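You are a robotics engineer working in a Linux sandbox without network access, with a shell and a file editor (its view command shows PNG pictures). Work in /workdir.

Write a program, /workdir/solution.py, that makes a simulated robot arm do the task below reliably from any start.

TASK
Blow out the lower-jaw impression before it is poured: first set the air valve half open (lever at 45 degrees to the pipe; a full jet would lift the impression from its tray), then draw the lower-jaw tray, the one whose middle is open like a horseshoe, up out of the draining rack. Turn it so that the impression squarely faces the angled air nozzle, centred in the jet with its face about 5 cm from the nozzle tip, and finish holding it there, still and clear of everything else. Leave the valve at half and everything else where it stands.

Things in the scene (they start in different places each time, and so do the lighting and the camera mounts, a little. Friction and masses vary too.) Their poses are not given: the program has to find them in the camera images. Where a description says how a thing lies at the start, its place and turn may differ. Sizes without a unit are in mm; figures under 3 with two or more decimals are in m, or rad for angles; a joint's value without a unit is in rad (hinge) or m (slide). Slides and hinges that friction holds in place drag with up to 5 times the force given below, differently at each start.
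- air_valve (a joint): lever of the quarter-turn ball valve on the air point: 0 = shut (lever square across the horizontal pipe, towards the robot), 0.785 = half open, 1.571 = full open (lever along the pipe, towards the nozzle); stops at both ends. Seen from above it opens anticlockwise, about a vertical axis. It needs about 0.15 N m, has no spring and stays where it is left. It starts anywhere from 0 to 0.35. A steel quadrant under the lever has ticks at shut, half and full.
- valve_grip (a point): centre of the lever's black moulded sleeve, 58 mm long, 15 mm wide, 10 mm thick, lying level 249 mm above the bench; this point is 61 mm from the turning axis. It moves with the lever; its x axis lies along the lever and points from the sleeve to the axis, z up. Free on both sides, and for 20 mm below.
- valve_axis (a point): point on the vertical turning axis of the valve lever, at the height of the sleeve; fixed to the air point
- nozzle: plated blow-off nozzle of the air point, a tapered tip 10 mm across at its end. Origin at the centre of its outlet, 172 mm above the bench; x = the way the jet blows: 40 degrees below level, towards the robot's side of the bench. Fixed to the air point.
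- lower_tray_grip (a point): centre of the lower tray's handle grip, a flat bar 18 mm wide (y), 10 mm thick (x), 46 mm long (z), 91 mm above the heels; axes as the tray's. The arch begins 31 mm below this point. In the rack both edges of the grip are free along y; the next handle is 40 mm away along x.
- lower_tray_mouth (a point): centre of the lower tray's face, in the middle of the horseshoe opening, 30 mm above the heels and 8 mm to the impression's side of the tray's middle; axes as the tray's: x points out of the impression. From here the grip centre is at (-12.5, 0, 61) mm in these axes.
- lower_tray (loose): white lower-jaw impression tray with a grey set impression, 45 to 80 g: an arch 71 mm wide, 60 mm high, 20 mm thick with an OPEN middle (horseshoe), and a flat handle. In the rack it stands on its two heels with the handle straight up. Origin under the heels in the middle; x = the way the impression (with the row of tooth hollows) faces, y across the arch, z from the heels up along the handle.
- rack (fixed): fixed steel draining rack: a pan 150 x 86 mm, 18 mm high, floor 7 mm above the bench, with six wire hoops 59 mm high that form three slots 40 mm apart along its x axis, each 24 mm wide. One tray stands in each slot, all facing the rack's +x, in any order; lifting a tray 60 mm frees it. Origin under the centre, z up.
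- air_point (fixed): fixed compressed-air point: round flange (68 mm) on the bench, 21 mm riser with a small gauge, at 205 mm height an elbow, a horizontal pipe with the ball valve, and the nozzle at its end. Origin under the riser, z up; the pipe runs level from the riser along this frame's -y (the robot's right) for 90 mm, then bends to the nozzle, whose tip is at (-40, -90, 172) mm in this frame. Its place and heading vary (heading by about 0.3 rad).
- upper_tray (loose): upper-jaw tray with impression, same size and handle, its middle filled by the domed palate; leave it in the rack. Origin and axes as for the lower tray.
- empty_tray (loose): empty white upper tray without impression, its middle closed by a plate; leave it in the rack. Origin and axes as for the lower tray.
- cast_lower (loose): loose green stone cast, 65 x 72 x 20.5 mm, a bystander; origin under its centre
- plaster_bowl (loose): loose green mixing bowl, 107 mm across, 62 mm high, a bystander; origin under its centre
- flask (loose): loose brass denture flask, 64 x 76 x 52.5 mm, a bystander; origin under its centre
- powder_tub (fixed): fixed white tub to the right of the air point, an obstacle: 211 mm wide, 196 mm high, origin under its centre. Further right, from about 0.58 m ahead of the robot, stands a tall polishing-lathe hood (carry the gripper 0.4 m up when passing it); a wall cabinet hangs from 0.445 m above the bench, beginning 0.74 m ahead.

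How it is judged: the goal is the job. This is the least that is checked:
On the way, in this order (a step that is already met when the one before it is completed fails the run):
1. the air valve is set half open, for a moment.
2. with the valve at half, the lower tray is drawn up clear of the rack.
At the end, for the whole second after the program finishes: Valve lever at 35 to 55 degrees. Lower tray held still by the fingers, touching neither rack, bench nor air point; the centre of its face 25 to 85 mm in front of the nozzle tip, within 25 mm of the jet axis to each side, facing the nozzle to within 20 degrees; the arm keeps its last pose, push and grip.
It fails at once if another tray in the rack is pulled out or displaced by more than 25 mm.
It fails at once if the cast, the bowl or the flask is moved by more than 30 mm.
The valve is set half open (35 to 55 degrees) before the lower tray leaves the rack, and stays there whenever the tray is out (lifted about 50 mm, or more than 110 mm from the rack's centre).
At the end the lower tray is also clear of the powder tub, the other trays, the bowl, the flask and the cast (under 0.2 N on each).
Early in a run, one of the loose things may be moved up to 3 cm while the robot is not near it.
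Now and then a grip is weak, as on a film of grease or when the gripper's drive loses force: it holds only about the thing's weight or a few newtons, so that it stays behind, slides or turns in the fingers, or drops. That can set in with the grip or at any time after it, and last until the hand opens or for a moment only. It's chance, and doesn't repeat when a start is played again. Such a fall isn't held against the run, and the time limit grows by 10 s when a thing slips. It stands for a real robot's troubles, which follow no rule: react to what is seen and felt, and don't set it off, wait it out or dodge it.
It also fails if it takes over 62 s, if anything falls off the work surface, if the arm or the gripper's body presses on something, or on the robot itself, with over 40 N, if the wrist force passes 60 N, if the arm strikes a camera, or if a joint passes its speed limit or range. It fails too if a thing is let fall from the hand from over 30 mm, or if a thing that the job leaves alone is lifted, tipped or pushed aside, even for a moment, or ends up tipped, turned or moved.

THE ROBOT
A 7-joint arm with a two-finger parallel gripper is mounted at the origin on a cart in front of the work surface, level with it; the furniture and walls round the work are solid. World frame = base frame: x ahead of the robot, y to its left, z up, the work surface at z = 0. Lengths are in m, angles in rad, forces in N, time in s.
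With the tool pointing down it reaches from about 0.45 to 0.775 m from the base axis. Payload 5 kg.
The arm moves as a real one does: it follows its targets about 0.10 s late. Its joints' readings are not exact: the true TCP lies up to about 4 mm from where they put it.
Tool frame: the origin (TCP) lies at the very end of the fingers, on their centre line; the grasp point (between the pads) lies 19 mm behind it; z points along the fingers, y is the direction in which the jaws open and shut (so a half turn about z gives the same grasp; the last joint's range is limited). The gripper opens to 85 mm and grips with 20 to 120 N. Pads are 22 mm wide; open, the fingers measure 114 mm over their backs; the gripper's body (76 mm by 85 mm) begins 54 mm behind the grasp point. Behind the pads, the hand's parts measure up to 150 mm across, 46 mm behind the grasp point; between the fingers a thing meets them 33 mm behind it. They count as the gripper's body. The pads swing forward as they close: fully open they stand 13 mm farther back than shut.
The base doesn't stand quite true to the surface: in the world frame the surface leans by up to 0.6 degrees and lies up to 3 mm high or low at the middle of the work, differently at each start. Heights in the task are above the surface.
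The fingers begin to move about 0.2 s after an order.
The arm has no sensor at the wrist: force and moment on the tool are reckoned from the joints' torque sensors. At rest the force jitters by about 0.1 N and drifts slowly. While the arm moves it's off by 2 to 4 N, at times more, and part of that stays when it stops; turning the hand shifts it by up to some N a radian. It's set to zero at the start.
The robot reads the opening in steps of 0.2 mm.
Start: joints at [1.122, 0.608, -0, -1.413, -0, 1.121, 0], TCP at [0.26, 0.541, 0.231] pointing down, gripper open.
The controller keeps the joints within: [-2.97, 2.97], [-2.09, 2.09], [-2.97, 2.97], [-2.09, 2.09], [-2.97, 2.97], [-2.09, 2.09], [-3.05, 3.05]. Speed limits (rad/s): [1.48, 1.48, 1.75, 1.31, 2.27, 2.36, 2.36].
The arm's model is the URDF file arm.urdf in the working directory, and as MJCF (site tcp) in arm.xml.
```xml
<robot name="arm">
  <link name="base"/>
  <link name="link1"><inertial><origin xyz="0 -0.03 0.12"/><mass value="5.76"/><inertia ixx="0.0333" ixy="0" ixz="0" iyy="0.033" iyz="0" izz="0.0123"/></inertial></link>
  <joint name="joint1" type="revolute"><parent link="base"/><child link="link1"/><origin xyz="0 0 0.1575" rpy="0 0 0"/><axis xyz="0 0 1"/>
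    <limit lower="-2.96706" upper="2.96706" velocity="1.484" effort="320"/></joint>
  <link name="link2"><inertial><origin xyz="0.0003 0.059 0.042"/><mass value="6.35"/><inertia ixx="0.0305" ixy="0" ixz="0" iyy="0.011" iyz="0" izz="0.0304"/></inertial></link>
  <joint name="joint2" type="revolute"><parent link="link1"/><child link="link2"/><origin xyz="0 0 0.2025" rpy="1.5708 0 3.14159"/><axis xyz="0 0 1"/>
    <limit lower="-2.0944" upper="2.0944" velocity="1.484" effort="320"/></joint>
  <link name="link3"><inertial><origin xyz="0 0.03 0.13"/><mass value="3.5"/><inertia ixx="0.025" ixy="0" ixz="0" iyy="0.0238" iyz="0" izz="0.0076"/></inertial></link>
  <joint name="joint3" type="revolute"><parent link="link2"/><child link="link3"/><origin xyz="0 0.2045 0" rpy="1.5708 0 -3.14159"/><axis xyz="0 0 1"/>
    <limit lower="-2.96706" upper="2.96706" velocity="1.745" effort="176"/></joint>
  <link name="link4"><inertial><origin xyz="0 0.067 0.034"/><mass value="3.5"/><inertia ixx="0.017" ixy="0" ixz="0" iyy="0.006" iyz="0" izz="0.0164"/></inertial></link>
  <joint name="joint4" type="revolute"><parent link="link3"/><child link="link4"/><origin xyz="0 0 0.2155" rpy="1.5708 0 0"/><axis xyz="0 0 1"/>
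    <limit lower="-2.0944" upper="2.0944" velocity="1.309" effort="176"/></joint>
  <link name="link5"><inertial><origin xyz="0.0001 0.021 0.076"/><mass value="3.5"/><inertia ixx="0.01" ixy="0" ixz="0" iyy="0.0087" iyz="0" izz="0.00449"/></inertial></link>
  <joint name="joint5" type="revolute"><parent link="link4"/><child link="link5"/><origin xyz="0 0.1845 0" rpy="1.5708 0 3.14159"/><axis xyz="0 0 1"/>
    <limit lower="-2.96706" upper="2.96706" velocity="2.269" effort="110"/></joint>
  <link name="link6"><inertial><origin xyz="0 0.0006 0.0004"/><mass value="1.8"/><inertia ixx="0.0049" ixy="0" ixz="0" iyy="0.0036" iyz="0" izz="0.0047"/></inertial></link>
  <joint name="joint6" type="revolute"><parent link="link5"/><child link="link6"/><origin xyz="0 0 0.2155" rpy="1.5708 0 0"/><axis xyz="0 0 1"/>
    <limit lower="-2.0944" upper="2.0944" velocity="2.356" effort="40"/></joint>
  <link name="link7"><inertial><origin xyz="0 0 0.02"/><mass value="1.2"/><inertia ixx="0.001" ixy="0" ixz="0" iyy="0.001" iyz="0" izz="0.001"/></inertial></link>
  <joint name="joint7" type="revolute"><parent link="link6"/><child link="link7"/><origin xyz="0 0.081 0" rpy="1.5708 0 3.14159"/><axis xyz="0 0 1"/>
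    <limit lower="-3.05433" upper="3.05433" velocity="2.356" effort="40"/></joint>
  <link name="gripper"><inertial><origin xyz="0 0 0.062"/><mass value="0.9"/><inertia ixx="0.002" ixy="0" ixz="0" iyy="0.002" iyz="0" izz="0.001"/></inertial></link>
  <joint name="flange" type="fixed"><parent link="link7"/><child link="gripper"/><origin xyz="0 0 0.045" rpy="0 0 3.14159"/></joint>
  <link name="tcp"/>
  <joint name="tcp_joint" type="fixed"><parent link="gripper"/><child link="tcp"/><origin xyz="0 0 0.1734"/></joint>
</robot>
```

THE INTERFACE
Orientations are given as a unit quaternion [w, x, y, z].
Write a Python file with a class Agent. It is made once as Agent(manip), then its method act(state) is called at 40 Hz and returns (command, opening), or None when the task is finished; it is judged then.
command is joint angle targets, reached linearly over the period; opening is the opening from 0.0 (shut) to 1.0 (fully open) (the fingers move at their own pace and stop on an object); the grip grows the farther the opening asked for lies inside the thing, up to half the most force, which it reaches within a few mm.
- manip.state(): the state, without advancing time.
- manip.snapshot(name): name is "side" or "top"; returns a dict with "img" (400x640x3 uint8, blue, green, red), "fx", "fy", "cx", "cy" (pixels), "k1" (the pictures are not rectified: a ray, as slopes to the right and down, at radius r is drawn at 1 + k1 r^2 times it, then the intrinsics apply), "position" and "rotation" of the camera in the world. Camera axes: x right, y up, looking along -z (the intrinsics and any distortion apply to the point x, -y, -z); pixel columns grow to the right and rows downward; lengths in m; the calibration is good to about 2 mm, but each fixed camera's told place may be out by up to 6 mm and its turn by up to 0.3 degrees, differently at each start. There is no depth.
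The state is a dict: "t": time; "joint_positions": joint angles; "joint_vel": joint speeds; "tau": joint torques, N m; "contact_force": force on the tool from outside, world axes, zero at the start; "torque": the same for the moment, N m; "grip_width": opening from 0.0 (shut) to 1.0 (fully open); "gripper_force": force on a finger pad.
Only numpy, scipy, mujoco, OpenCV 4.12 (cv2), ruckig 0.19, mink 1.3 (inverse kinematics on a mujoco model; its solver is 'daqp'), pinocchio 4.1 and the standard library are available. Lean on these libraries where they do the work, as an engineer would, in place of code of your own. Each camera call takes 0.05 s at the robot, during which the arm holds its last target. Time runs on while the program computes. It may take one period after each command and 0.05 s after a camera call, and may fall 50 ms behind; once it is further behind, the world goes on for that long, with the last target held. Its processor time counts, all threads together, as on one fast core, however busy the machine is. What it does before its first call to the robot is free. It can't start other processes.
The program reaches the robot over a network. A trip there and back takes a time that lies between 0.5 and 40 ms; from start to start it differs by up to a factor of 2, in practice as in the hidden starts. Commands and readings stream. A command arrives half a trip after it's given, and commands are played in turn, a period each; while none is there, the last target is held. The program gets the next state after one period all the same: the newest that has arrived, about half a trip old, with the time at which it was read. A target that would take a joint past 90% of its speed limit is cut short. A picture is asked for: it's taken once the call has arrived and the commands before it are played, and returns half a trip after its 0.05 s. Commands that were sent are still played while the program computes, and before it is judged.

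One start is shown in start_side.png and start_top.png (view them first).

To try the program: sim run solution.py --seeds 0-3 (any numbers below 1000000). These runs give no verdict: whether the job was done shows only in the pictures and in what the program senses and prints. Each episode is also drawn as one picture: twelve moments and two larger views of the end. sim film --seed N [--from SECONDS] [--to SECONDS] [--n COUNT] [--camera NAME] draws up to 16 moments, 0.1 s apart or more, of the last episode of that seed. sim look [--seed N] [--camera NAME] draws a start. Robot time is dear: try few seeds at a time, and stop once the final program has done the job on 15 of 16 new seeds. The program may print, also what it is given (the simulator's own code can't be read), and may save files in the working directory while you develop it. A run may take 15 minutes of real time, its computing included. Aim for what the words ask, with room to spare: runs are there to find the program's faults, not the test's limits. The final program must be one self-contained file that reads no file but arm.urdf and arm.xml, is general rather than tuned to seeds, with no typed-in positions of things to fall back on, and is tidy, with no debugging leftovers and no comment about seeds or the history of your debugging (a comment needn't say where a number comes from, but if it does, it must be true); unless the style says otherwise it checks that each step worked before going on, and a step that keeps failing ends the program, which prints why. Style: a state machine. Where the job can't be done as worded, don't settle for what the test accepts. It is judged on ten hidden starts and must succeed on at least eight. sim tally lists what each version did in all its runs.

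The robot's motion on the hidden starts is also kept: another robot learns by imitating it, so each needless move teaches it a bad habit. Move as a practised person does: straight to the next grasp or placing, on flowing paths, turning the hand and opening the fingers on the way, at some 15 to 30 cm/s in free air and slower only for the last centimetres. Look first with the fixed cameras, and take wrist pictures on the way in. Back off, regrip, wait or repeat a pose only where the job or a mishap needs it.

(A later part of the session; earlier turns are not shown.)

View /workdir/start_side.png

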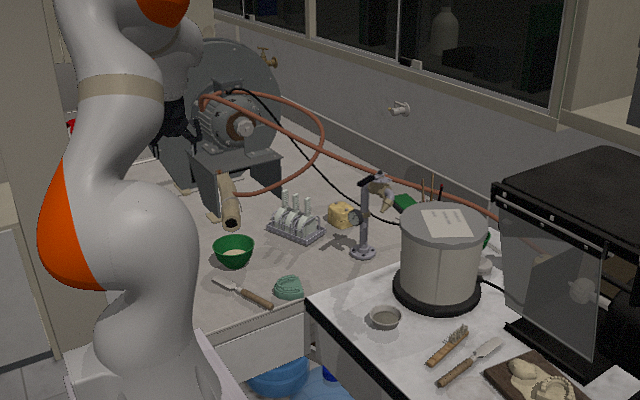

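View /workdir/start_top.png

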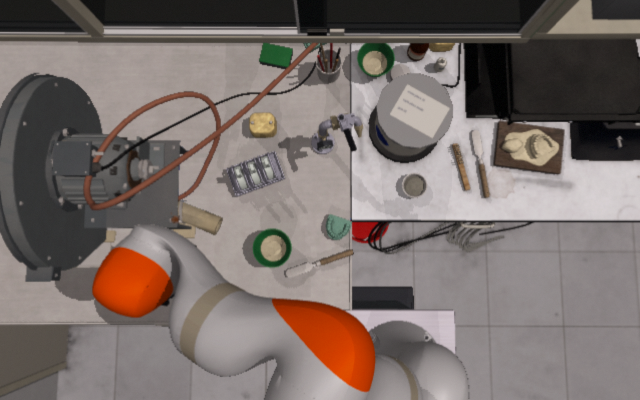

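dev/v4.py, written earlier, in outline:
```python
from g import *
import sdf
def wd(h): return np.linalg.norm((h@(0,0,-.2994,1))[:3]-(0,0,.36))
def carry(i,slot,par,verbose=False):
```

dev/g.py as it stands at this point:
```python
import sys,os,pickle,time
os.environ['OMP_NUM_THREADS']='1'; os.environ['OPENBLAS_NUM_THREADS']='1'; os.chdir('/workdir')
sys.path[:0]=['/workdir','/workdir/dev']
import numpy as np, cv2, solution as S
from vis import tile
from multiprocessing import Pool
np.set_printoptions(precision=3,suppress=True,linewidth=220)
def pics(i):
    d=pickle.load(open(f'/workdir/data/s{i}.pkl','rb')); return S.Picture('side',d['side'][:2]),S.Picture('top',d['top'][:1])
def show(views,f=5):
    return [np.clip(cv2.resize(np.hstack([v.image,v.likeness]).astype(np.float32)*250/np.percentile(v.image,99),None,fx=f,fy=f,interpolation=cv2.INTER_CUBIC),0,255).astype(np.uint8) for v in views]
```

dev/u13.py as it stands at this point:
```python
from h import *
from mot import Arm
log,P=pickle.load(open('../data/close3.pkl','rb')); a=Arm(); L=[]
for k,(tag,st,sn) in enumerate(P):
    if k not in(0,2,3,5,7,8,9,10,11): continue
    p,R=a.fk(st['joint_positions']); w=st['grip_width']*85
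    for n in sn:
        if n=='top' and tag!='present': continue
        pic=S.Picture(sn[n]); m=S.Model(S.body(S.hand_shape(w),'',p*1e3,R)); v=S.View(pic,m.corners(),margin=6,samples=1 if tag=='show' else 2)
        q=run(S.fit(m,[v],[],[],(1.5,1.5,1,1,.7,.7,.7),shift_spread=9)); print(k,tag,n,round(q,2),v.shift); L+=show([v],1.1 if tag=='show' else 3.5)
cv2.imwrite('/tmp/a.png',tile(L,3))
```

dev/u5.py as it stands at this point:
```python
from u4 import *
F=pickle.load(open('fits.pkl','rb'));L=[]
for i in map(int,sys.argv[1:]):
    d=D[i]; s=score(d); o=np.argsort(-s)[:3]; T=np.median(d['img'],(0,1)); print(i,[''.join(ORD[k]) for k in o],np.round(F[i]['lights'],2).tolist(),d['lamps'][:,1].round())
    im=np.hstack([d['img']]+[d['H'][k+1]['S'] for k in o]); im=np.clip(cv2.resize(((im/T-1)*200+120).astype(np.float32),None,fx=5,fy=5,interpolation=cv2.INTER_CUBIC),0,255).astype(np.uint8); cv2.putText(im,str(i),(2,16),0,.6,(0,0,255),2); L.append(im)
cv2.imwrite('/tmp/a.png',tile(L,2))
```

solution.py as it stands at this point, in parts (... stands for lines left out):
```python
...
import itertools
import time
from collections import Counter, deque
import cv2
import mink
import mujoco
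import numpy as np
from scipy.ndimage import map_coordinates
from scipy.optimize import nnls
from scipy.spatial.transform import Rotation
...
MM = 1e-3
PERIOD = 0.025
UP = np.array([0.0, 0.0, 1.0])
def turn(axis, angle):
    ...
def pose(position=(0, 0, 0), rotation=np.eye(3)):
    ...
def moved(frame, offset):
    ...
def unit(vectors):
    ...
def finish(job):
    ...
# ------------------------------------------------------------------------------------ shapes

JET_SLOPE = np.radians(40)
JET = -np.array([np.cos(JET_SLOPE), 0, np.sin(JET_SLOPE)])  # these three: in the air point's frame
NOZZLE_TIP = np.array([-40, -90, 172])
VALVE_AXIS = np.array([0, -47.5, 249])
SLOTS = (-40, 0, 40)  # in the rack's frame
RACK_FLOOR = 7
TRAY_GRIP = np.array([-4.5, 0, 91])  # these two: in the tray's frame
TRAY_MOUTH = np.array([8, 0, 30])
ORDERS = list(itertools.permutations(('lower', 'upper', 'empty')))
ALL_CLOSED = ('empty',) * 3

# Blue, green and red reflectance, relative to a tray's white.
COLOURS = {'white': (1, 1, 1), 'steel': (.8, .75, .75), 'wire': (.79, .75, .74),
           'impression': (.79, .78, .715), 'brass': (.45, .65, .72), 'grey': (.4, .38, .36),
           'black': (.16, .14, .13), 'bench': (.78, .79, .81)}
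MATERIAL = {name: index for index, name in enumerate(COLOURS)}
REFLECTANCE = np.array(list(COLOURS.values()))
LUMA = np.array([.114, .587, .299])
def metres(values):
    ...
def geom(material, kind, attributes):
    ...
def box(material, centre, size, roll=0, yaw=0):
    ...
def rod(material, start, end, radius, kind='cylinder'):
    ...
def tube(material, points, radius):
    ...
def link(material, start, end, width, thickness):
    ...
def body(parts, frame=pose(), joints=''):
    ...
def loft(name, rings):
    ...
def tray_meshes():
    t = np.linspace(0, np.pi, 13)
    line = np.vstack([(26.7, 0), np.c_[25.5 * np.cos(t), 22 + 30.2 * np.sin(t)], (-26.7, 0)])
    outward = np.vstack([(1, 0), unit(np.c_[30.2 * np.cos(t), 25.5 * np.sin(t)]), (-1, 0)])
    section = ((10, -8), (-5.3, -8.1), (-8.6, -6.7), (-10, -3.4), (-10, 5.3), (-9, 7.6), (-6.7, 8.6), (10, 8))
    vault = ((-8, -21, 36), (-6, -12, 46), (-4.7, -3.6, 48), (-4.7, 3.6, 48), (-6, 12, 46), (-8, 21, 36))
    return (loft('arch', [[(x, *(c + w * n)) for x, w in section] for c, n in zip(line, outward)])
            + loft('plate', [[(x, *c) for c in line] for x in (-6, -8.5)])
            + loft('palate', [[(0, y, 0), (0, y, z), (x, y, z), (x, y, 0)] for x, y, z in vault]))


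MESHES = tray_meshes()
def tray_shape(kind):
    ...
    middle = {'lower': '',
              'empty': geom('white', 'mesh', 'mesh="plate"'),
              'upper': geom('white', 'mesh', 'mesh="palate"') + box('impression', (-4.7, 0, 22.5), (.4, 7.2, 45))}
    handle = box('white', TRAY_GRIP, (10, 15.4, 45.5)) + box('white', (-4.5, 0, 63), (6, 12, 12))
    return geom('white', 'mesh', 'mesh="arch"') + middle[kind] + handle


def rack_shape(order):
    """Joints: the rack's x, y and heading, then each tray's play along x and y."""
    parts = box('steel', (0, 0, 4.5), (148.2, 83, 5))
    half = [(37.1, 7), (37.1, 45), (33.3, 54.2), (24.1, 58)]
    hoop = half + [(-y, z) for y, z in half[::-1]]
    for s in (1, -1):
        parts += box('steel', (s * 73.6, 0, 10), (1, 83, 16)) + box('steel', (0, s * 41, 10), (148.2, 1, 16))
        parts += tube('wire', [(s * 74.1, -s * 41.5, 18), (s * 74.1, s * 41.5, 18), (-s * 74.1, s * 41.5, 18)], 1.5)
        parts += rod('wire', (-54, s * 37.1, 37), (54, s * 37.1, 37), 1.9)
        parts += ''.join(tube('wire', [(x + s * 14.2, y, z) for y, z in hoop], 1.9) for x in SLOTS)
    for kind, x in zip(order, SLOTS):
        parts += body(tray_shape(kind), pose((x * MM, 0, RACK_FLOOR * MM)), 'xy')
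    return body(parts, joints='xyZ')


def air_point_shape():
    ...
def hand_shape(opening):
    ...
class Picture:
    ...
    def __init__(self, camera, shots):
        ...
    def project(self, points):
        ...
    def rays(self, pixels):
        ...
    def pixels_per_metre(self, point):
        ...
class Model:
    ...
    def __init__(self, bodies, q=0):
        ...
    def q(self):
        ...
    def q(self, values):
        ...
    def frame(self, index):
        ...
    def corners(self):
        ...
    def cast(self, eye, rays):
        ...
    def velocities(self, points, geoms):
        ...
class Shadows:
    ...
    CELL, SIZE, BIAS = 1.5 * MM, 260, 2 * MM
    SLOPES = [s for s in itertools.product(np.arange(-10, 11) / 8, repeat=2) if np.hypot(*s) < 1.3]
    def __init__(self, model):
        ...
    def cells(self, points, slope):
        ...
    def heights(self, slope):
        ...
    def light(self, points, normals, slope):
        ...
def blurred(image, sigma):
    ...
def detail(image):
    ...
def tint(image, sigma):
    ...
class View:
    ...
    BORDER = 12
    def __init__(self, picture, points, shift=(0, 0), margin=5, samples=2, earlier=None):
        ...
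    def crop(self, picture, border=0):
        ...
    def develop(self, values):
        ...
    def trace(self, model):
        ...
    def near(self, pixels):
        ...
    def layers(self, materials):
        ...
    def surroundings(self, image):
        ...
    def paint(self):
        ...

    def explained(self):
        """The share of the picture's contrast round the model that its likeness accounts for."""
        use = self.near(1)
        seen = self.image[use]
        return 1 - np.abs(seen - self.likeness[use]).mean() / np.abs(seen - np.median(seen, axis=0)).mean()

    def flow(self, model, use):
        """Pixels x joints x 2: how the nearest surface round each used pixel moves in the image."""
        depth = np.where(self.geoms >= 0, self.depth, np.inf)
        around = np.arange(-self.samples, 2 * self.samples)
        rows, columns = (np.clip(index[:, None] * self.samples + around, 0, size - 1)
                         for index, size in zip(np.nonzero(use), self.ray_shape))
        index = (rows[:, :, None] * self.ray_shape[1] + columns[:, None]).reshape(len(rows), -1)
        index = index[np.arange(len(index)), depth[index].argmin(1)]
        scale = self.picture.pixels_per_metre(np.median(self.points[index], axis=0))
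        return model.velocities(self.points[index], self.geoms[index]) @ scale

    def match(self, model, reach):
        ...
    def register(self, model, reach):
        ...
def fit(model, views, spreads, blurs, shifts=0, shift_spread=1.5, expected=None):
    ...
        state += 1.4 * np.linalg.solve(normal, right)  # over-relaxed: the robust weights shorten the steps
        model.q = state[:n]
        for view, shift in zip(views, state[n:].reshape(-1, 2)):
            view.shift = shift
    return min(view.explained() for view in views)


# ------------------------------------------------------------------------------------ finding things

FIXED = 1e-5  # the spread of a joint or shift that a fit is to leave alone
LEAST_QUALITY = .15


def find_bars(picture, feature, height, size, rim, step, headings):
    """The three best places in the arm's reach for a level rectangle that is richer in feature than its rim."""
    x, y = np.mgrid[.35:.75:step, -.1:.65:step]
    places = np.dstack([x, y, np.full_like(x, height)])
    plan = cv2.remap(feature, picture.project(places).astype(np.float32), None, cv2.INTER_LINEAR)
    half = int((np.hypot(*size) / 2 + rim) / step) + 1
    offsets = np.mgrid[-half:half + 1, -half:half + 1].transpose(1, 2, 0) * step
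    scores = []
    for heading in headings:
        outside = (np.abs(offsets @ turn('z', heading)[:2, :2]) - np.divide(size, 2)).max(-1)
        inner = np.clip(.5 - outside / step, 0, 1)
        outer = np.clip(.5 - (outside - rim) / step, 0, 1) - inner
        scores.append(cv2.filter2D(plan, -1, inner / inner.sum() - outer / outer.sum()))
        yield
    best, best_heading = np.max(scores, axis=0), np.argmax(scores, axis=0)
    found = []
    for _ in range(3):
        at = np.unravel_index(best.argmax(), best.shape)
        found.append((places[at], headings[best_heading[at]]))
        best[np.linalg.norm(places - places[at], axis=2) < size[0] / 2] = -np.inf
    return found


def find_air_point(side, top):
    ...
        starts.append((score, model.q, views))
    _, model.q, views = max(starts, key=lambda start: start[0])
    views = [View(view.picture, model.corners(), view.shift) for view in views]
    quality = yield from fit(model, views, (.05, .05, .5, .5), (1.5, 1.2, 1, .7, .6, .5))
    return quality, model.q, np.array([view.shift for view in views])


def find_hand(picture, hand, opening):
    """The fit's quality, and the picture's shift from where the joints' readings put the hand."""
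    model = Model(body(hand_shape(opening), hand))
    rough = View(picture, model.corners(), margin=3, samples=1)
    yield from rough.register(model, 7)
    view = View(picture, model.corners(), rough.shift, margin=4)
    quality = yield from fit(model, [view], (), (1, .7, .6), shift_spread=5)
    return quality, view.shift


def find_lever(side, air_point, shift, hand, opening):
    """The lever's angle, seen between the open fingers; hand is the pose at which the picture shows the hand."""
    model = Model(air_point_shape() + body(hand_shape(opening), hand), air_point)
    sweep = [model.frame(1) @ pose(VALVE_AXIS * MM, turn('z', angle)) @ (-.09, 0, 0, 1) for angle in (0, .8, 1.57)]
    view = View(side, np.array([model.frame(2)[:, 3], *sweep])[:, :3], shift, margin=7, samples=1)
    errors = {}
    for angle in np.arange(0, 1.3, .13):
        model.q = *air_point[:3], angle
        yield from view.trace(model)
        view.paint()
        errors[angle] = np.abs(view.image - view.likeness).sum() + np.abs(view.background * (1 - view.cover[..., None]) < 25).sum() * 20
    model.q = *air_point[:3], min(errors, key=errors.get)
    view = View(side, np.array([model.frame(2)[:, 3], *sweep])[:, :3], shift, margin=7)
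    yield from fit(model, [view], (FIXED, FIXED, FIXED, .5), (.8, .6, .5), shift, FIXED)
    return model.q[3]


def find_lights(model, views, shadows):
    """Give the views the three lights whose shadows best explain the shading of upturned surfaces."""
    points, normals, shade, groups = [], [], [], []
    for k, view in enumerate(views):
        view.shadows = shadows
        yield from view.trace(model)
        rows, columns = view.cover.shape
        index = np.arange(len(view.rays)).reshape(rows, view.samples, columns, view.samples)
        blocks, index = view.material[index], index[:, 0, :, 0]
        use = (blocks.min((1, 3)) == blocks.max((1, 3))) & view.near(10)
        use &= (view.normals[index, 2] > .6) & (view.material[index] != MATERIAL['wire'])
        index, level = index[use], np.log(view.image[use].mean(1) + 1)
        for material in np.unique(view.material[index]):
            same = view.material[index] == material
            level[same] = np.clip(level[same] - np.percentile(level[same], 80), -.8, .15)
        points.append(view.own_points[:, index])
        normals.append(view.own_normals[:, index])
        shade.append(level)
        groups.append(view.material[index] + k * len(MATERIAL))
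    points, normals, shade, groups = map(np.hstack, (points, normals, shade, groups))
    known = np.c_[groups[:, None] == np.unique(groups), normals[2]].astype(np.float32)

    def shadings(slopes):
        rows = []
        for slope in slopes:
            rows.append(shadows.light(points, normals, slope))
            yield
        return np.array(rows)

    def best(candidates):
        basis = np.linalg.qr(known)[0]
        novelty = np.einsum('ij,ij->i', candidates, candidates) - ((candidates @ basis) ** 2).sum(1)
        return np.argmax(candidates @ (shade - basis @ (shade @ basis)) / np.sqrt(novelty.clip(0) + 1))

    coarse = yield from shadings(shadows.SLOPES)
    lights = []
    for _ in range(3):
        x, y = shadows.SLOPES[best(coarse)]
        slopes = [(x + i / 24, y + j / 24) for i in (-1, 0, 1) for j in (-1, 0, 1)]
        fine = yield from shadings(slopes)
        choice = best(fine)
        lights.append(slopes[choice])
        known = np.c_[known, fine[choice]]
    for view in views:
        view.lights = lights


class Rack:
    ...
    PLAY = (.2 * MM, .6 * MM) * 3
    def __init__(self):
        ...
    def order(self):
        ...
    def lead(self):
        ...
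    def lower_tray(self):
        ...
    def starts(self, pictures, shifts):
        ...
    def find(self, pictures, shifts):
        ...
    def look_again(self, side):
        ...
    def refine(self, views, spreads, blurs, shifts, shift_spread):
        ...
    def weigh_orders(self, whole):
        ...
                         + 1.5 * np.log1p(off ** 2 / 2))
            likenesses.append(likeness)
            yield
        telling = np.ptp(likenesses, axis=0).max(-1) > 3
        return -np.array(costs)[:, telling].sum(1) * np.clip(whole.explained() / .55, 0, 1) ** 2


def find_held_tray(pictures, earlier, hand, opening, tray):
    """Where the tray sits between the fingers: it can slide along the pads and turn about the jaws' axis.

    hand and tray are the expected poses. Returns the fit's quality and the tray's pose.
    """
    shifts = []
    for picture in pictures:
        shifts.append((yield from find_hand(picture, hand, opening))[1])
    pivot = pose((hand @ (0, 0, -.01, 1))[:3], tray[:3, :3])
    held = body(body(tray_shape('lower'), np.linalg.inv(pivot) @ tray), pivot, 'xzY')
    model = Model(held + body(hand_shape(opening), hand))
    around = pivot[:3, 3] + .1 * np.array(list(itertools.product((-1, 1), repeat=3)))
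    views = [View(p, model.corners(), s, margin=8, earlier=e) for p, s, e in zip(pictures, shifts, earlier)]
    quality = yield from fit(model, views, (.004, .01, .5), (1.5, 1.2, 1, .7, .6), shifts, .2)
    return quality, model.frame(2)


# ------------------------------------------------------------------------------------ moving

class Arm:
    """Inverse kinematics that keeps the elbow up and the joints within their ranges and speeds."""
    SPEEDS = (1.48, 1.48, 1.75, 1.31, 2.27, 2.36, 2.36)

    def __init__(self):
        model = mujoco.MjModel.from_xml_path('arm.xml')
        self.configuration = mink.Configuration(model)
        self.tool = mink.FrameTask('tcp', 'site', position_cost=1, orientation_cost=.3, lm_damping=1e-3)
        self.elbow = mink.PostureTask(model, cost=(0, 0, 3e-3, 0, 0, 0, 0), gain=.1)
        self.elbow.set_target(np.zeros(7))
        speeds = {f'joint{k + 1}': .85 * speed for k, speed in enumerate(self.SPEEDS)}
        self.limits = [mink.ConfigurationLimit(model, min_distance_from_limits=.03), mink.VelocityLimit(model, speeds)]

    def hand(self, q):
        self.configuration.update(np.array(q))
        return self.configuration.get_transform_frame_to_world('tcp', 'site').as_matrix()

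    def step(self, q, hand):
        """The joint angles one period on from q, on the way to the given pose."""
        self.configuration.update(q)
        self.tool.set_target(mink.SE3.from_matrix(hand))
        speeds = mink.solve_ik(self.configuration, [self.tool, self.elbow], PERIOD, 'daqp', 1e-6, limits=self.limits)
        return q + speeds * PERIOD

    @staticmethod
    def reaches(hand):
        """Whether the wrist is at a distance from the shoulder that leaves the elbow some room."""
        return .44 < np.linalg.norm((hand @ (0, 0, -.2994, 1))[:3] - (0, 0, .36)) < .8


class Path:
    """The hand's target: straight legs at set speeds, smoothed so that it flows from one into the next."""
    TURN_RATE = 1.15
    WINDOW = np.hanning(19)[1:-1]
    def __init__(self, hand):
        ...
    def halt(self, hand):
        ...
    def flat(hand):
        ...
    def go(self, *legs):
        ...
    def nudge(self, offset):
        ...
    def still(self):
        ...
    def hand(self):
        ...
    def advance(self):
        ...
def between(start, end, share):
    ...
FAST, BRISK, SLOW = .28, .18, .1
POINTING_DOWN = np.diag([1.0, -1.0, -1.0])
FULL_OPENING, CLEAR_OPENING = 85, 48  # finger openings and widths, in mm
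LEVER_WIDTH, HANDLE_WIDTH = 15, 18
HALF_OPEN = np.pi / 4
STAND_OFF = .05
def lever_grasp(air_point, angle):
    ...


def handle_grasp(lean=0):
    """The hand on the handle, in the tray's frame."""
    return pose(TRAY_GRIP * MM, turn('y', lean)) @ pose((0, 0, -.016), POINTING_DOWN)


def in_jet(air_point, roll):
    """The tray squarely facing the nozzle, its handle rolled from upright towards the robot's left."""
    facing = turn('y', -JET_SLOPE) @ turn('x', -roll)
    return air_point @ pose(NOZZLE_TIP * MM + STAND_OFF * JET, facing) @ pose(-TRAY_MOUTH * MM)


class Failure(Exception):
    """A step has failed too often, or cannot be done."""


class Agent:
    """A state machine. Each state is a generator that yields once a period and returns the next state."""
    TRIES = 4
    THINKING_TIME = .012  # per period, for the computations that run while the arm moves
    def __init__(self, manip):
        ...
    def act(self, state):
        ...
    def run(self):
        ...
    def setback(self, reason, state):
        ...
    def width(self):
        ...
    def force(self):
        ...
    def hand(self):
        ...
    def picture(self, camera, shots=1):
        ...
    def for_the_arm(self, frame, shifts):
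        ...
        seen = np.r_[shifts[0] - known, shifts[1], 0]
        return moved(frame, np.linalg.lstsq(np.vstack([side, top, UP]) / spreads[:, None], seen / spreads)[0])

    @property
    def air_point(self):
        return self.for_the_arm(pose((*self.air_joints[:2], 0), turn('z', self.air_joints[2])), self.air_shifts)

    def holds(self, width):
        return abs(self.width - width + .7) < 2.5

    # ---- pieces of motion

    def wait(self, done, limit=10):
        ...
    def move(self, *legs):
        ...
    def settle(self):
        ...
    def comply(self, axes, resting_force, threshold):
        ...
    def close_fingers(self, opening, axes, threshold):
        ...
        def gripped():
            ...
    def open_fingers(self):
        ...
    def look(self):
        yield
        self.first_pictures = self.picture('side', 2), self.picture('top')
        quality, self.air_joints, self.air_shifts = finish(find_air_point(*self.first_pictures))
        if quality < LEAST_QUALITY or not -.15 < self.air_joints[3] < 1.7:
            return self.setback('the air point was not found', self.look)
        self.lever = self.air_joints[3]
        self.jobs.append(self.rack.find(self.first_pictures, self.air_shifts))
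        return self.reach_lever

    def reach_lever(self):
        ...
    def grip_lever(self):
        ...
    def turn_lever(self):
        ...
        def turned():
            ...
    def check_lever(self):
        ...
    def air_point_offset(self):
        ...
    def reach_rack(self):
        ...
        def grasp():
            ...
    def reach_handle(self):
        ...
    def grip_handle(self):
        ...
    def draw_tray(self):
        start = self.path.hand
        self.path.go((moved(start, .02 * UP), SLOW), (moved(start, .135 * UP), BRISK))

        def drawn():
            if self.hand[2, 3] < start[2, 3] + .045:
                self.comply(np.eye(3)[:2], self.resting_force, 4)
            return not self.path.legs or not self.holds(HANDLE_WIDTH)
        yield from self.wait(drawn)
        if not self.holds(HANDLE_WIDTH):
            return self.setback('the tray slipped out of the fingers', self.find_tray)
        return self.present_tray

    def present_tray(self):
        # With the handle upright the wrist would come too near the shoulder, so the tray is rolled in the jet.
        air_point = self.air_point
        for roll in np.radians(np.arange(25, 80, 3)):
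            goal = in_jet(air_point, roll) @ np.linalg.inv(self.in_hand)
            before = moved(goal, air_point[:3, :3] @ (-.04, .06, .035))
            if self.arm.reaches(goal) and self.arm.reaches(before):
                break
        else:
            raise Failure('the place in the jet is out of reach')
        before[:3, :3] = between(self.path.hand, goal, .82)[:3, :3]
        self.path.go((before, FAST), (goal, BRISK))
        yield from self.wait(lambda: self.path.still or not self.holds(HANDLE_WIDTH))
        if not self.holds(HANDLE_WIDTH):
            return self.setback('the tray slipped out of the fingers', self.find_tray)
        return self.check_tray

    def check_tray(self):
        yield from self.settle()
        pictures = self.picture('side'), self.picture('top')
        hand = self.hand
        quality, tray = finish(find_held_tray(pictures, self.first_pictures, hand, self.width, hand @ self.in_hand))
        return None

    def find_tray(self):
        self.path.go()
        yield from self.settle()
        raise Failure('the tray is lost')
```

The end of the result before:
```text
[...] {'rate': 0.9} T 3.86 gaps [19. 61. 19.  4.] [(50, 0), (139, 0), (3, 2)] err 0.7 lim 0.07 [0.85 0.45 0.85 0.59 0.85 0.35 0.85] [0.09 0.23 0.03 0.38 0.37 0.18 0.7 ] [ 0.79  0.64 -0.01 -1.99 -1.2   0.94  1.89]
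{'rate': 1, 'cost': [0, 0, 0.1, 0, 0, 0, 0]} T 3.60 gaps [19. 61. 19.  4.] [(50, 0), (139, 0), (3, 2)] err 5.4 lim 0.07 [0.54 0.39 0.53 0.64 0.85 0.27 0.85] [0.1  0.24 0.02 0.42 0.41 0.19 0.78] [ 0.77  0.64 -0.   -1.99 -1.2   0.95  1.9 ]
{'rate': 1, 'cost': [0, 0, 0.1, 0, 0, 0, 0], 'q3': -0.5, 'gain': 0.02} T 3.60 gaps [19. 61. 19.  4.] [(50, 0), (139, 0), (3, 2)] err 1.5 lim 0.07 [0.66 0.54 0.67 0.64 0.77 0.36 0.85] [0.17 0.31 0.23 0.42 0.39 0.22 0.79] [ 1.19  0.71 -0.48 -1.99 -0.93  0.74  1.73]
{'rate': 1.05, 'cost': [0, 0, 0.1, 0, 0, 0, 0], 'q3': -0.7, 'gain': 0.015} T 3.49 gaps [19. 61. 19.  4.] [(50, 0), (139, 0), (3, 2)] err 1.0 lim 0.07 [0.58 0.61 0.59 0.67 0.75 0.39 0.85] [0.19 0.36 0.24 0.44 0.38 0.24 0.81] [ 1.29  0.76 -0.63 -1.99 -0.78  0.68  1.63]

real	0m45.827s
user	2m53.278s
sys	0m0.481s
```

```bash
cd /workdir/dev && export OMP_NUM_THREADS=1 && python -c "
from v4 import *
print(F[155],F[128]['air']);print(carry(155,2,{**base,'rate':1},True))"
```

```text
{'air': array([0.648, 0.313, 0.287, 0.243]), 'rack': array([ 0.508,  0.405,  1.991, -0.001, -0.001, -0.001,  0.001, -0.001, -0.   ])} [0.655 0.296 0.305 0.319]
40 [ 0.724  0.761  0.    -1.211 -0.002  1.167 -1.257] [0.494 0.436 0.208] [146.187 204.216  33.721 133.14 ]
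45 [ 0.72   0.729 -0.003 -1.237 -0.009  1.157 -1.209] [0.495 0.429 0.22 ] [138.371 197.214  33.369 144.115]
50 [ 0.711  0.69  -0.007 -1.3   -0.028  1.102 -1.113] [0.498 0.414 0.222] [121.653 182.489  28.824 145.062]
55 [ 0.703  0.653 -0.011 -1.367 -0.053  1.041 -1.001] [0.501 0.398 0.222] [103.137 167.338  27.077 143.954]
60 [ 0.696  0.619 -0.014 -1.429 -0.086  0.985 -0.881] [0.504 0.382 0.222] [ 85.392 154.258  24.989 142.897]
65 [ 0.69   0.588 -0.017 -1.485 -0.124  0.934 -0.752] [0.507 0.366 0.222] [ 69.44  143.648  26.366 141.974]
70 [ 0.685  0.562 -0.02  -1.536 -0.169  0.889 -0.615] [0.51  0.351 0.222] [ 56.538 134.482  24.788 141.202]
75 [ 0.68   0.539 -0.022 -1.582 -0.221  0.85  -0.469] [0.513 0.335 0.222] [ 48.145 122.234  24.887 140.599]
80 [ 0.677  0.519 -0.024 -1.622 -0.279  0.819 -0.316] [0.516 0.319 0.222] [ 40.945 112.326  25.544 140.179]
85 [ 0.674  0.504 -0.026 -1.657 -0.341  0.796 -0.157] [0.519 0.304 0.222] [ 40.204 101.591  35.139 139.952]
90 [ 0.671  0.492 -0.027 -1.688 -0.405  0.782  0.006] [0.522 0.288 0.222] [ 46.701  91.088  49.86  139.925]
95 [ 0.668  0.484 -0.028 -1.713 -0.469  0.775  0.171] [0.525 0.273 0.222] [ 55.443  82.653  66.869 140.076]
100 [ 0.664  0.48  -0.028 -1.735 -0.534  0.772  0.336] [0.528 0.257 0.221] [ 45.671  73.277  84.637 139.849]
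105 [ 0.664  0.479 -0.029 -1.771 -0.622  0.74   0.521] [0.532 0.245 0.216] [ 41.525  67.806  99.646 135.767]
110 [ 0.677  0.487 -0.041 -1.826 -0.76   0.672  0.758] [0.538 0.237 0.206] [ 40.236  67.127 108.402 126.843]
115 [ 0.767  0.51  -0.145 -1.88  -0.89   0.586  1.008] [0.544 0.23  0.193] [ 40.768  70.333 113.92  117.235]
120 [ 0.92   0.559 -0.325 -1.922 -0.992  0.492  1.259] [0.55  0.223 0.181] [ 40.782  75.214 118.717 108.074]
125 [ 1.068  0.633 -0.5   -1.953 -1.086  0.408  1.51 ] [0.555 0.216 0.17 ] [ 46.097  78.975 109.839  98.559]
130 [ 0.999  0.636 -0.403 -1.963 -1.275  0.463  1.73 ] [0.558 0.213 0.164] [ 47.967  80.941 104.835  93.89 ]
135 [ 0.891  0.618 -0.267 -1.965 -1.363  0.533  1.787] [0.558 0.213 0.163] [ 48.474  81.259 104.161  93.141]
[155.      2.     25.      3.375  40.204  67.127  24.788  93.141   0.583   0.125   0.85    0.446   0.85    0.424   0.818   0.326   0.85    0.891   0.618  -0.267  -1.965  -1.363   0.533   1.787]
```

```bash
cd /workdir && export OMP_NUM_THREADS=1 && time python dev/v4.py "[dict(rate=1,roll=40),dict(rate=1,roll=46),dict(rate=1,roll=40,a=.6,share=.85),dict(rate=1,roll=40,a=.6,b=.9,share=.85),dict(rate=1.05,roll=46,a=.6,b=.85,share=.8,wd=.45)]"
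```

```text
{'rate': 1, 'roll': 40} T 3.69 gaps [19. 60. 18.  6.] [(139, 0), (139, 0), (3, 2)] err 0.1 lim 0.08 [0.2  0.39 0.14 0.64 0.51 0.27 0.85] [0.09 0.27 0.03 0.4  0.33 0.19 0.69] [ 0.81  0.76 -0.01 -1.79 -1.14  1.1   1.83]
{'rate': 1, 'roll': 46} T 3.74 gaps [19. 60. 18.  7.] [(139, 0), (139, 0), (3, 2)] err 0.1 lim 0.08 [0.14 0.39 0.05 0.64 0.42 0.26 0.78] [0.08 0.28 0.03 0.39 0.28 0.19 0.64] [ 0.82  0.83 -0.01 -1.7  -1.1   1.2   1.81]
{'rate': 1, 'roll': 40, 'a': 0.6, 'share': 0.85} T 3.68 gaps [18. 59. 18.  6.] [(36, 0), (139, 0), (22, 2)] err 0.1 lim 0.07 [0.36 0.46 0.3  0.65 0.51 0.29 0.85] [0.08 0.32 0.03 0.42 0.34 0.21 0.71] [ 0.81  0.76 -0.01 -1.79 -1.14  1.1   1.83]
{'rate': 1, 'roll': 40, 'a': 0.6, 'b': 0.9, 'share': 0.85} T 3.72 gaps [15. 53. 18.  6.] [(139, 0), (139, 0), (3, 2)] err 0.1 lim 0.09 [0.15 0.33 0.05 0.63 0.49 0.28 0.85] [0.09 0.22 0.03 0.41 0.31 0.2  0.69] [ 0.81  0.76 -0.01 -1.79 -1.14  1.1   1.83]
{'rate': 1.05, 'roll': 46, 'a': 0.6, 'b': 0.85, 'share': 0.8, 'wd': 0.45} T 3.64 gaps [14. 53. 17.  7.] [(36, 0), (139, 0), (3, 2)] err 0.1 lim 0.12 [0.17 0.35 0.05 0.65 0.4  0.29 0.77] [0.1  0.24 0.03 0.42 0.28 0.21 0.64] [ 0.82  0.83 -0.01 -1.7  -1.1   1.21  1.81]

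real	0m41.961s
user	2m39.192s
sys	0m0.504s
```

```bash
cd /workdir && export OMP_NUM_THREADS=1 && python - <<'E'
s=open('solution.py').read()
old=s[s.index("def find_bars("):s.index("    half = int((np.hypot(*size)")]
new='''def plan_view(picture, feature, height, step, shift=(0, 0)):
    """A grid of places at one height, in and round the arm's reach, and a feature of the picture at each."""
    x, y = np.mgrid[.3:.8:step, -.2:.65:step]
    places = np.dstack([x, y, np.full_like(x, height)])
    return places, cv2.remap(feature, (picture.project(places) + shift).astype(np.float32), None, cv2.INTER_LINEAR)


def find_bars(picture, feature, height, size, rim, step, headings):
    """The three best places in the arm's reach for a level rectangle that is richer in feature than its rim."""
    places, plan = plan_view(picture, feature, height, step)
'''
open('/tmp/new_bars.txt','w').write(new)
E
cat > dev/v5.py <<'E'
from g import *
from scipy.signal import fftconvolve
def find_tub(top,r):
    step=.003
    x,y=np.mgrid[.35:.85:step,-.2:.65:step]; places=np.dstack([x,y,np.full_like(x,.196)])
    plan=cv2.remap(np.log(top.image.mean(2)+10),top.project(places).astype(np.float32),None,cv2.INTER_LINEAR)
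    gx,gy=np.gradient(plan); edges=(gx+1j*gy)**2
    a,b=np.mgrid[-40:41,-40:41]*step; o=a+1j*b
    ring=np.exp(-((abs(o)-r)/step)**2-2j*np.angle(o))
    sc=fftconvolve(edges/(abs(edges)+.02**2),ring,'same').real
    at=np.unravel_index(sc.argmax(),sc.shape); far=np.linalg.norm(places-places[at],axis=2)>.015
    return *places[at][:2],sc.max(),sc[far].max()
def go(i):
    t=pics(i)[1]; return [find_tub(t,r) for r in (.092,.095,.098,.101)]
R=np.array(Pool(4).map(go,range(165)))
for k in range(4): print(R[:,k].min(0),np.median(R[:,k],0),R[:,k].max(0),(R[:,k,2]/R[:,k,3]).min())
E
time python dev/v5.py
```

```text
[  0.614   0.001 171.855 150.67 ] [  0.626   0.01  193.458 165.254] [  0.644   0.016 199.395 188.259] 1.0284545754325316
[  0.635  -0.029 201.611 186.24 ] [  0.671  -0.02  243.576 204.649] [  0.677   0.007 264.27  219.874] 1.0003071902505165
[  0.659  -0.029 221.209 169.622] [  0.671  -0.02  269.708 210.62 ] [  0.677  -0.017 285.368 224.007] 1.0139298916197454
[  0.62   -0.029 175.526 144.368] [  0.668  -0.017 210.725 185.219] [  0.674   0.007 231.194 206.432] 1.0002336356036723

real	0m10.538s
user	0m26.932s
sys	0m2.692s
```

```bash
cd /workdir && export OMP_NUM_THREADS=1 && cat > dev/v5.py <<'E'
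from g import *
F=pickle.load(open('dev/fits.pkl','rb'))
def find_tub(P,sh,rings):
    step=.003
    x,y=np.mgrid[.35:.85:step,-.2:.65:step]; sc=0
    a,b=np.mgrid[-38:39,-38:39]*step; o=a+1j*b
    for k,h,r in rings:
        top=P[k]; places=np.dstack([x,y,np.full_like(x,h)])
        plan=cv2.remap(np.log(top.image.mean(2)+10),(top.project(places)+sh[k]).astype(np.float32),None,cv2.INTER_LINEAR)
        gx,gy=np.gradient(plan); edges=(gx+1j*gy)**2; edges/=abs(edges)+.02**2
        ring=np.exp(-((abs(o)-r)/step)**2+2j*np.angle(o))
        sc+=cv2.filter2D(edges.real,-1,ring.real)+cv2.filter2D(edges.imag,-1,ring.imag)
    at=np.unravel_index(sc.argmax(),sc.shape); far=np.linalg.norm(places-places[at],axis=2)>.015
    return *places[at][:2],sc.max(),sc[far].max()
C=[[(1,.196,.098),(1,.01,.104)],[(1,.196,.098),(1,.0,.104)],[(1,.196,.098),(0,.196,.098)],[(1,.196,.098),(0,.196,.098),(1,.005,.104),(0,.005,.104)],[(1,.196,.097),(0,.196,.097),(1,.0,.105),(0,.0,.105)]]
def go(i):
    P=pics(i); return [find_tub(P,F[i]['ash'],r) for r in C]
R=np.array(Pool(4).map(go,range(165)))
for k in range(len(C)): print(R[:,k].min(0),np.median(R[:,k],0),R[:,k].max(0),(R[:,k,2]/R[:,k,3]).min())
E
time python dev/v5.py
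```

```text
[  0.662  -0.032 424.379 229.013] [  0.671  -0.02  482.998 255.771] [  0.674  -0.02  511.995 287.064] 1.6066781911871617
[  0.662  -0.032 421.177 219.761] [  0.671  -0.02  480.482 251.738] [  0.674  -0.02  502.284 279.223] 1.600077992659553
[  0.665  -0.032 357.085 189.917] [  0.668  -0.023 479.018 236.322] [  0.674  -0.02  524.756 280.314] 1.3337249721920805
[  0.665  -0.032 711.081 380.984] [  0.671  -0.023 856.473 428.155] [  0.674  -0.02  899.596 506.39 ] 1.6459312829980761
[  0.665  -0.032 662.697 390.969] [  0.671  -0.023 823.297 453.473] [  0.674  -0.02  885.08  521.993] 1.4992514327661044

real	0m40.871s
user	2m15.453s
sys	0m4.437s
```

```bash
cd /workdir && export OMP_NUM_THREADS=1 && cp solution.py dev/solution_v0.py && python - <<'E'
s=open('solution.py').read()
def rep(a,b,new):
    global s
    i=s.index(a); j=s.index(b,i) if b else len(s); s=s[:i]+new+s[j:]
def sub(a,b):
    global s
    assert s.count(a)==1,a; s=s.replace(a,b)
rep("def find_bars(","    half = int((np.hypot(*size)",'''def plan_view(picture, feature, height, step, shift=(0, 0), border=0):
    """A grid of places in the arm's reach at one height, and a feature of the picture at each."""
    x, y = np.mgrid[.35 - border:.75 + border:step, -.1 - border:.65 + border:step]
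    places = np.dstack([x, y, np.full_like(x, height)])
    return places, cv2.remap(feature, (picture.project(places) + shift).astype(np.float32), None, cv2.INTER_LINEAR)


def find_bars(picture, feature, height, size, rim, step, headings):
    """The three best places for a level rectangle that is richer in feature than its rim."""
    places, plan = plan_view(picture, feature, height, step)
''')
sub("def find_hand(picture",'''def find_tub(top, shift):
    """The tub's x and y, from the circles of its foot and its lid."""
    step, scores = .003, 0
    offsets = np.tensordot((step, step * 1j), np.mgrid[-38:39, -38:39], 1)
    for height, radius in ((.005, TUB_RADIUS), (.196, .098)):
        places, plan = plan_view(top, np.log(top.image.mean(2) + 10), height, step, shift, border=.1)
        # Directions are squared as complex numbers, so that it does not matter which side of an edge is darker.
        edges = np.tensordot((1, 1j), np.gradient(plan), 1) ** 2
        edges /= np.abs(edges) + .02 ** 2
        ring = np.exp(2j * np.angle(offsets) - ((np.abs(offsets) - radius) / step) ** 2)
        for part in (np.real, np.imag):
            yield
            scores += cv2.filter2D(part(edges), -1, part(ring))
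    return places.reshape(-1, 3)[scores.argmax(), :2]


def find_hand(picture''')
sub("RACK_FLOOR = 7\n","RACK_FLOOR = 7\nTUB_RADIUS = .105\n")
sub("    def flow(self, model, use):",'''    def gain(self):
        """How much better the likeness does than the mere background."""
        use = self.cover > .05
        return (np.abs(self.image - self.background) - np.abs(self.image - self.likeness))[use].sum()

    def flow(self, model, use):''')
sub("# ------------------------------------------------------------------------------------ finding things\n\n",'''def choose(model, views, candidates):
    """Set the model's joints to the candidate whose likenesses gain most."""
    gains = []
    for model.q in candidates:
        for view in views:
            yield from view.trace(model)
            view.paint()
        gains.append(sum(view.gain() for view in views))
    model.q = candidates[np.argmax(gains)]


# ------------------------------------------------------------------------------------ finding things

''')
rep("    sweep = [model.frame(1)","def find_lights",'''    axis = model.frame(1) @ pose(VALVE_AXIS * MM)
    sweep = np.array([axis @ (x, y, 0, 1) for x in (0, -.09) for y in (0, -.09)])[:, :3]
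    yield from choose(model, [View(side, sweep, shift, samples=1)],
                      [(*air_point[:3], angle) for angle in np.arange(.13, 1.2, .13)])
    yield from fit(model, [View(side, sweep, shift)], (FIXED, FIXED, FIXED, .5), (.8, .6, .5), shift, FIXED)
    return model.q[3]


''')
sub("""            + loft('plate',""","""            + loft('face', [[(x, *(c + w * n)) for x, w in inlay] for c, n in zip(line, outward)])
            + loft('plate',""")
sub("    vault = (","    inlay = ((10.3, -6), (9, -6), (9, 6), (10.3, 6))\n    vault = (")
sub("def rack_shape(order):","LOWER_TRAY = tray_shape('lower') + geom('impression', 'mesh', 'mesh=\"face\"')\n\n\ndef rack_shape(order):")
rep("def find_held_tray(","# ------------------------------------------------------------------------------------ moving",'''def find_held_tray(pictures, earlier, hand, opening, tray):
    """Where the tray sits between the fingers: it can slide along the pads and turn about the jaws' axis.

    hand and tray are the expected poses. Returns the fit's quality and the tray's pose.
    """
    shifts = []
    for picture in pictures:
        shifts.append((yield from find_hand(picture, hand, opening))[1])
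    pivot = pose((hand @ (0, 0, -.015, 1))[:3], tray[:3, :3])
    model = Model(body(body(LOWER_TRAY, np.linalg.inv(pivot) @ tray), pivot, 'Yxz') + body(hand_shape(opening), hand))

    def views(points, **options):
        return [View(p, points, s, earlier=e, **options) for p, s, e in zip(pictures, shifts, earlier)]
    sweep = [pivot @ (x, y, z, 1) for x in (-.1, .1) for y in (-.036, .036) for z in (-.11, .03)]
    yield from choose(model, views(np.array(sweep)[:, :3], margin=0, samples=1),
                      list(itertools.product(np.radians(np.arange(-72, 73, 8)), [0], (0, -.01, -.02))))
    quality = yield from fit(model, views(model.corners(), margin=8), (.3, .004, .01), (1.5, 1, .7, .6), shifts, .2)
    return quality, model.frame(2)


''')
sub("TURN_RATE = 1.15","TURN_RATE = 1.1")
rep("def in_jet(","class Failure",'''def in_jet(air_point, roll, share=(1, 1)):
    """The tray squarely facing the nozzle, its handle rolled from upright towards the robot's left.

    share is how much of the tilt and of the roll is made.
    """
    facing = turn('y', -JET_SLOPE * share[0]) @ turn('x', -roll * share[1])
    return air_point @ pose(NOZZLE_TIP * MM + STAND_OFF * JET, facing) @ pose(-TRAY_MOUTH * MM)


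''')
sub("        self.jobs.append(self.rack.find(self.first_pictures, self.air_shifts))\n","        self.jobs.append(self.survey())\n")
sub("    def holds(self, width):",'''    def survey(self):
        yield from self.rack.find(self.first_pictures, self.air_shifts)
        self.tub = yield from find_tub(self.first_pictures[1], self.air_shifts[1])

    def holds(self, width):''')
sub("moved(start, .135 * UP)","moved(start, .14 * UP)")
rep("    def present_tray(self):","    def check_tray(self):",'''    def present_tray(self):
        # With the handle upright the wrist would come too near the shoulder, so the tray is rolled in the jet.
        air_point, to_hand = self.air_point, np.linalg.inv(self.in_hand)
        for roll in np.radians(np.arange(45, 70, 3)):
            if self.arm.reaches(in_jet(air_point, roll) @ to_hand):
                break
        else:
            raise Failure('the place in the jet is out of reach')
        heel = in_jet(air_point, roll) @ (0, -.0355, 0, 1)
        crowding = TUB_RADIUS + .008 - np.linalg.norm(heel[:2] + self.air_point_offset()[:2] - self.tub)
        air_point = air_point @ pose((0, np.clip(crowding, 0, .01), 0))
        goal = in_jet(air_point, roll) @ to_hand
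        # The tray stays high, and is mostly turned but only half tilted, until it has passed the riser.
        heading = Rotation.from_matrix(air_point[:3, :3].T @ (self.path.hand @ self.in_hand)[:3, :3]).as_rotvec()[2]
        before = in_jet(air_point, roll, (.5, .75)) @ pose(rotation=turn('z', .2 * heading)) @ to_hand
        before[:3, 3] = (*(goal[:3, 3] + air_point[:3, :3] @ (-.018, .04, 0))[:2], self.path.trail[-1, 2])
        self.path.go((before, FAST), (goal, BRISK))
        yield from self.wait(lambda: self.path.still or not self.holds(HANDLE_WIDTH))
        if not self.holds(HANDLE_WIDTH):
            return self.setback('the tray slipped out of the fingers', self.find_tray)
        return self.check_tray

''')
open('solution.py','w').write(s)
E
cat > dev/v6.py <<'E'
from g import *
log,P=pickle.load(open('data/close3.pkl','rb')); first=pics(3); arm=S.Arm()
q,a,sh=S.finish(S.find_air_point(*first)); print(q,a,sh)
V=[]; f0=S.fit
def fit(m,v,*a,**k):
    r=yield from f0(m,v,*a,**k); V.extend(v); return r
S.fit=fit
for k in (0,3):
    tag,st,p=P[k]; side=S.Picture('side',p['side']); h=arm.hand(st['joint_positions']); w=st['grip_width']*85
    hq,hs=S.finish(S.find_hand(side,h,w)); J=side.pixels_per_metre(h[:3,3]).T; h2=S.moved(h,np.linalg.pinv(J)@(hs-sh[0]))
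    t=time.process_time(); print(tag,hq,hs,S.finish(S.find_lever(side,a,sh[0],h2,w)),time.process_time()-t)
for k in (7,8):
    tag,st,p=P[k]; h=arm.hand(st['joint_positions']); w=st['grip_width']*85; ps=[S.Picture(c,p[c]) for c in('side','top')]
    t=time.process_time(); qq,tr=S.finish(S.find_held_tray(ps,first,h,w,h@np.linalg.inv(S.handle_grasp()))); d=S.handle_grasp()@np.linalg.inv(h)@tr
    print(tag,qq,d[:3,3]*1e3,S.Rotation.from_matrix(d[:3,:3]).as_rotvec(True),time.process_time()-t)
cv2.imwrite('/tmp/a.png',tile(show(V,3),4))
E
python dev/v6.py
```

View /tmp/a.png

```text
0.49161702 [ 0.633  0.31  -0.167  0.363] [[ 0.17   0.953]
 [-0.429 -0.051]]
to valve 0.54797935 [-0.396  0.452] 0.3579418187156379 0.09688966999999993
open 0.6199082 [-0.587  0.968] 0.797054035953754 0.10364007600000003
lift 0.3591931 [ 2.924 -0.003 -4.586] [-0.    -0.184 -0.   ] 1.9881787399999995
present 0.6531725 [ 3.767 -0.002 -9.198] [0.    1.022 0.   ] 2.6286908770000004
```

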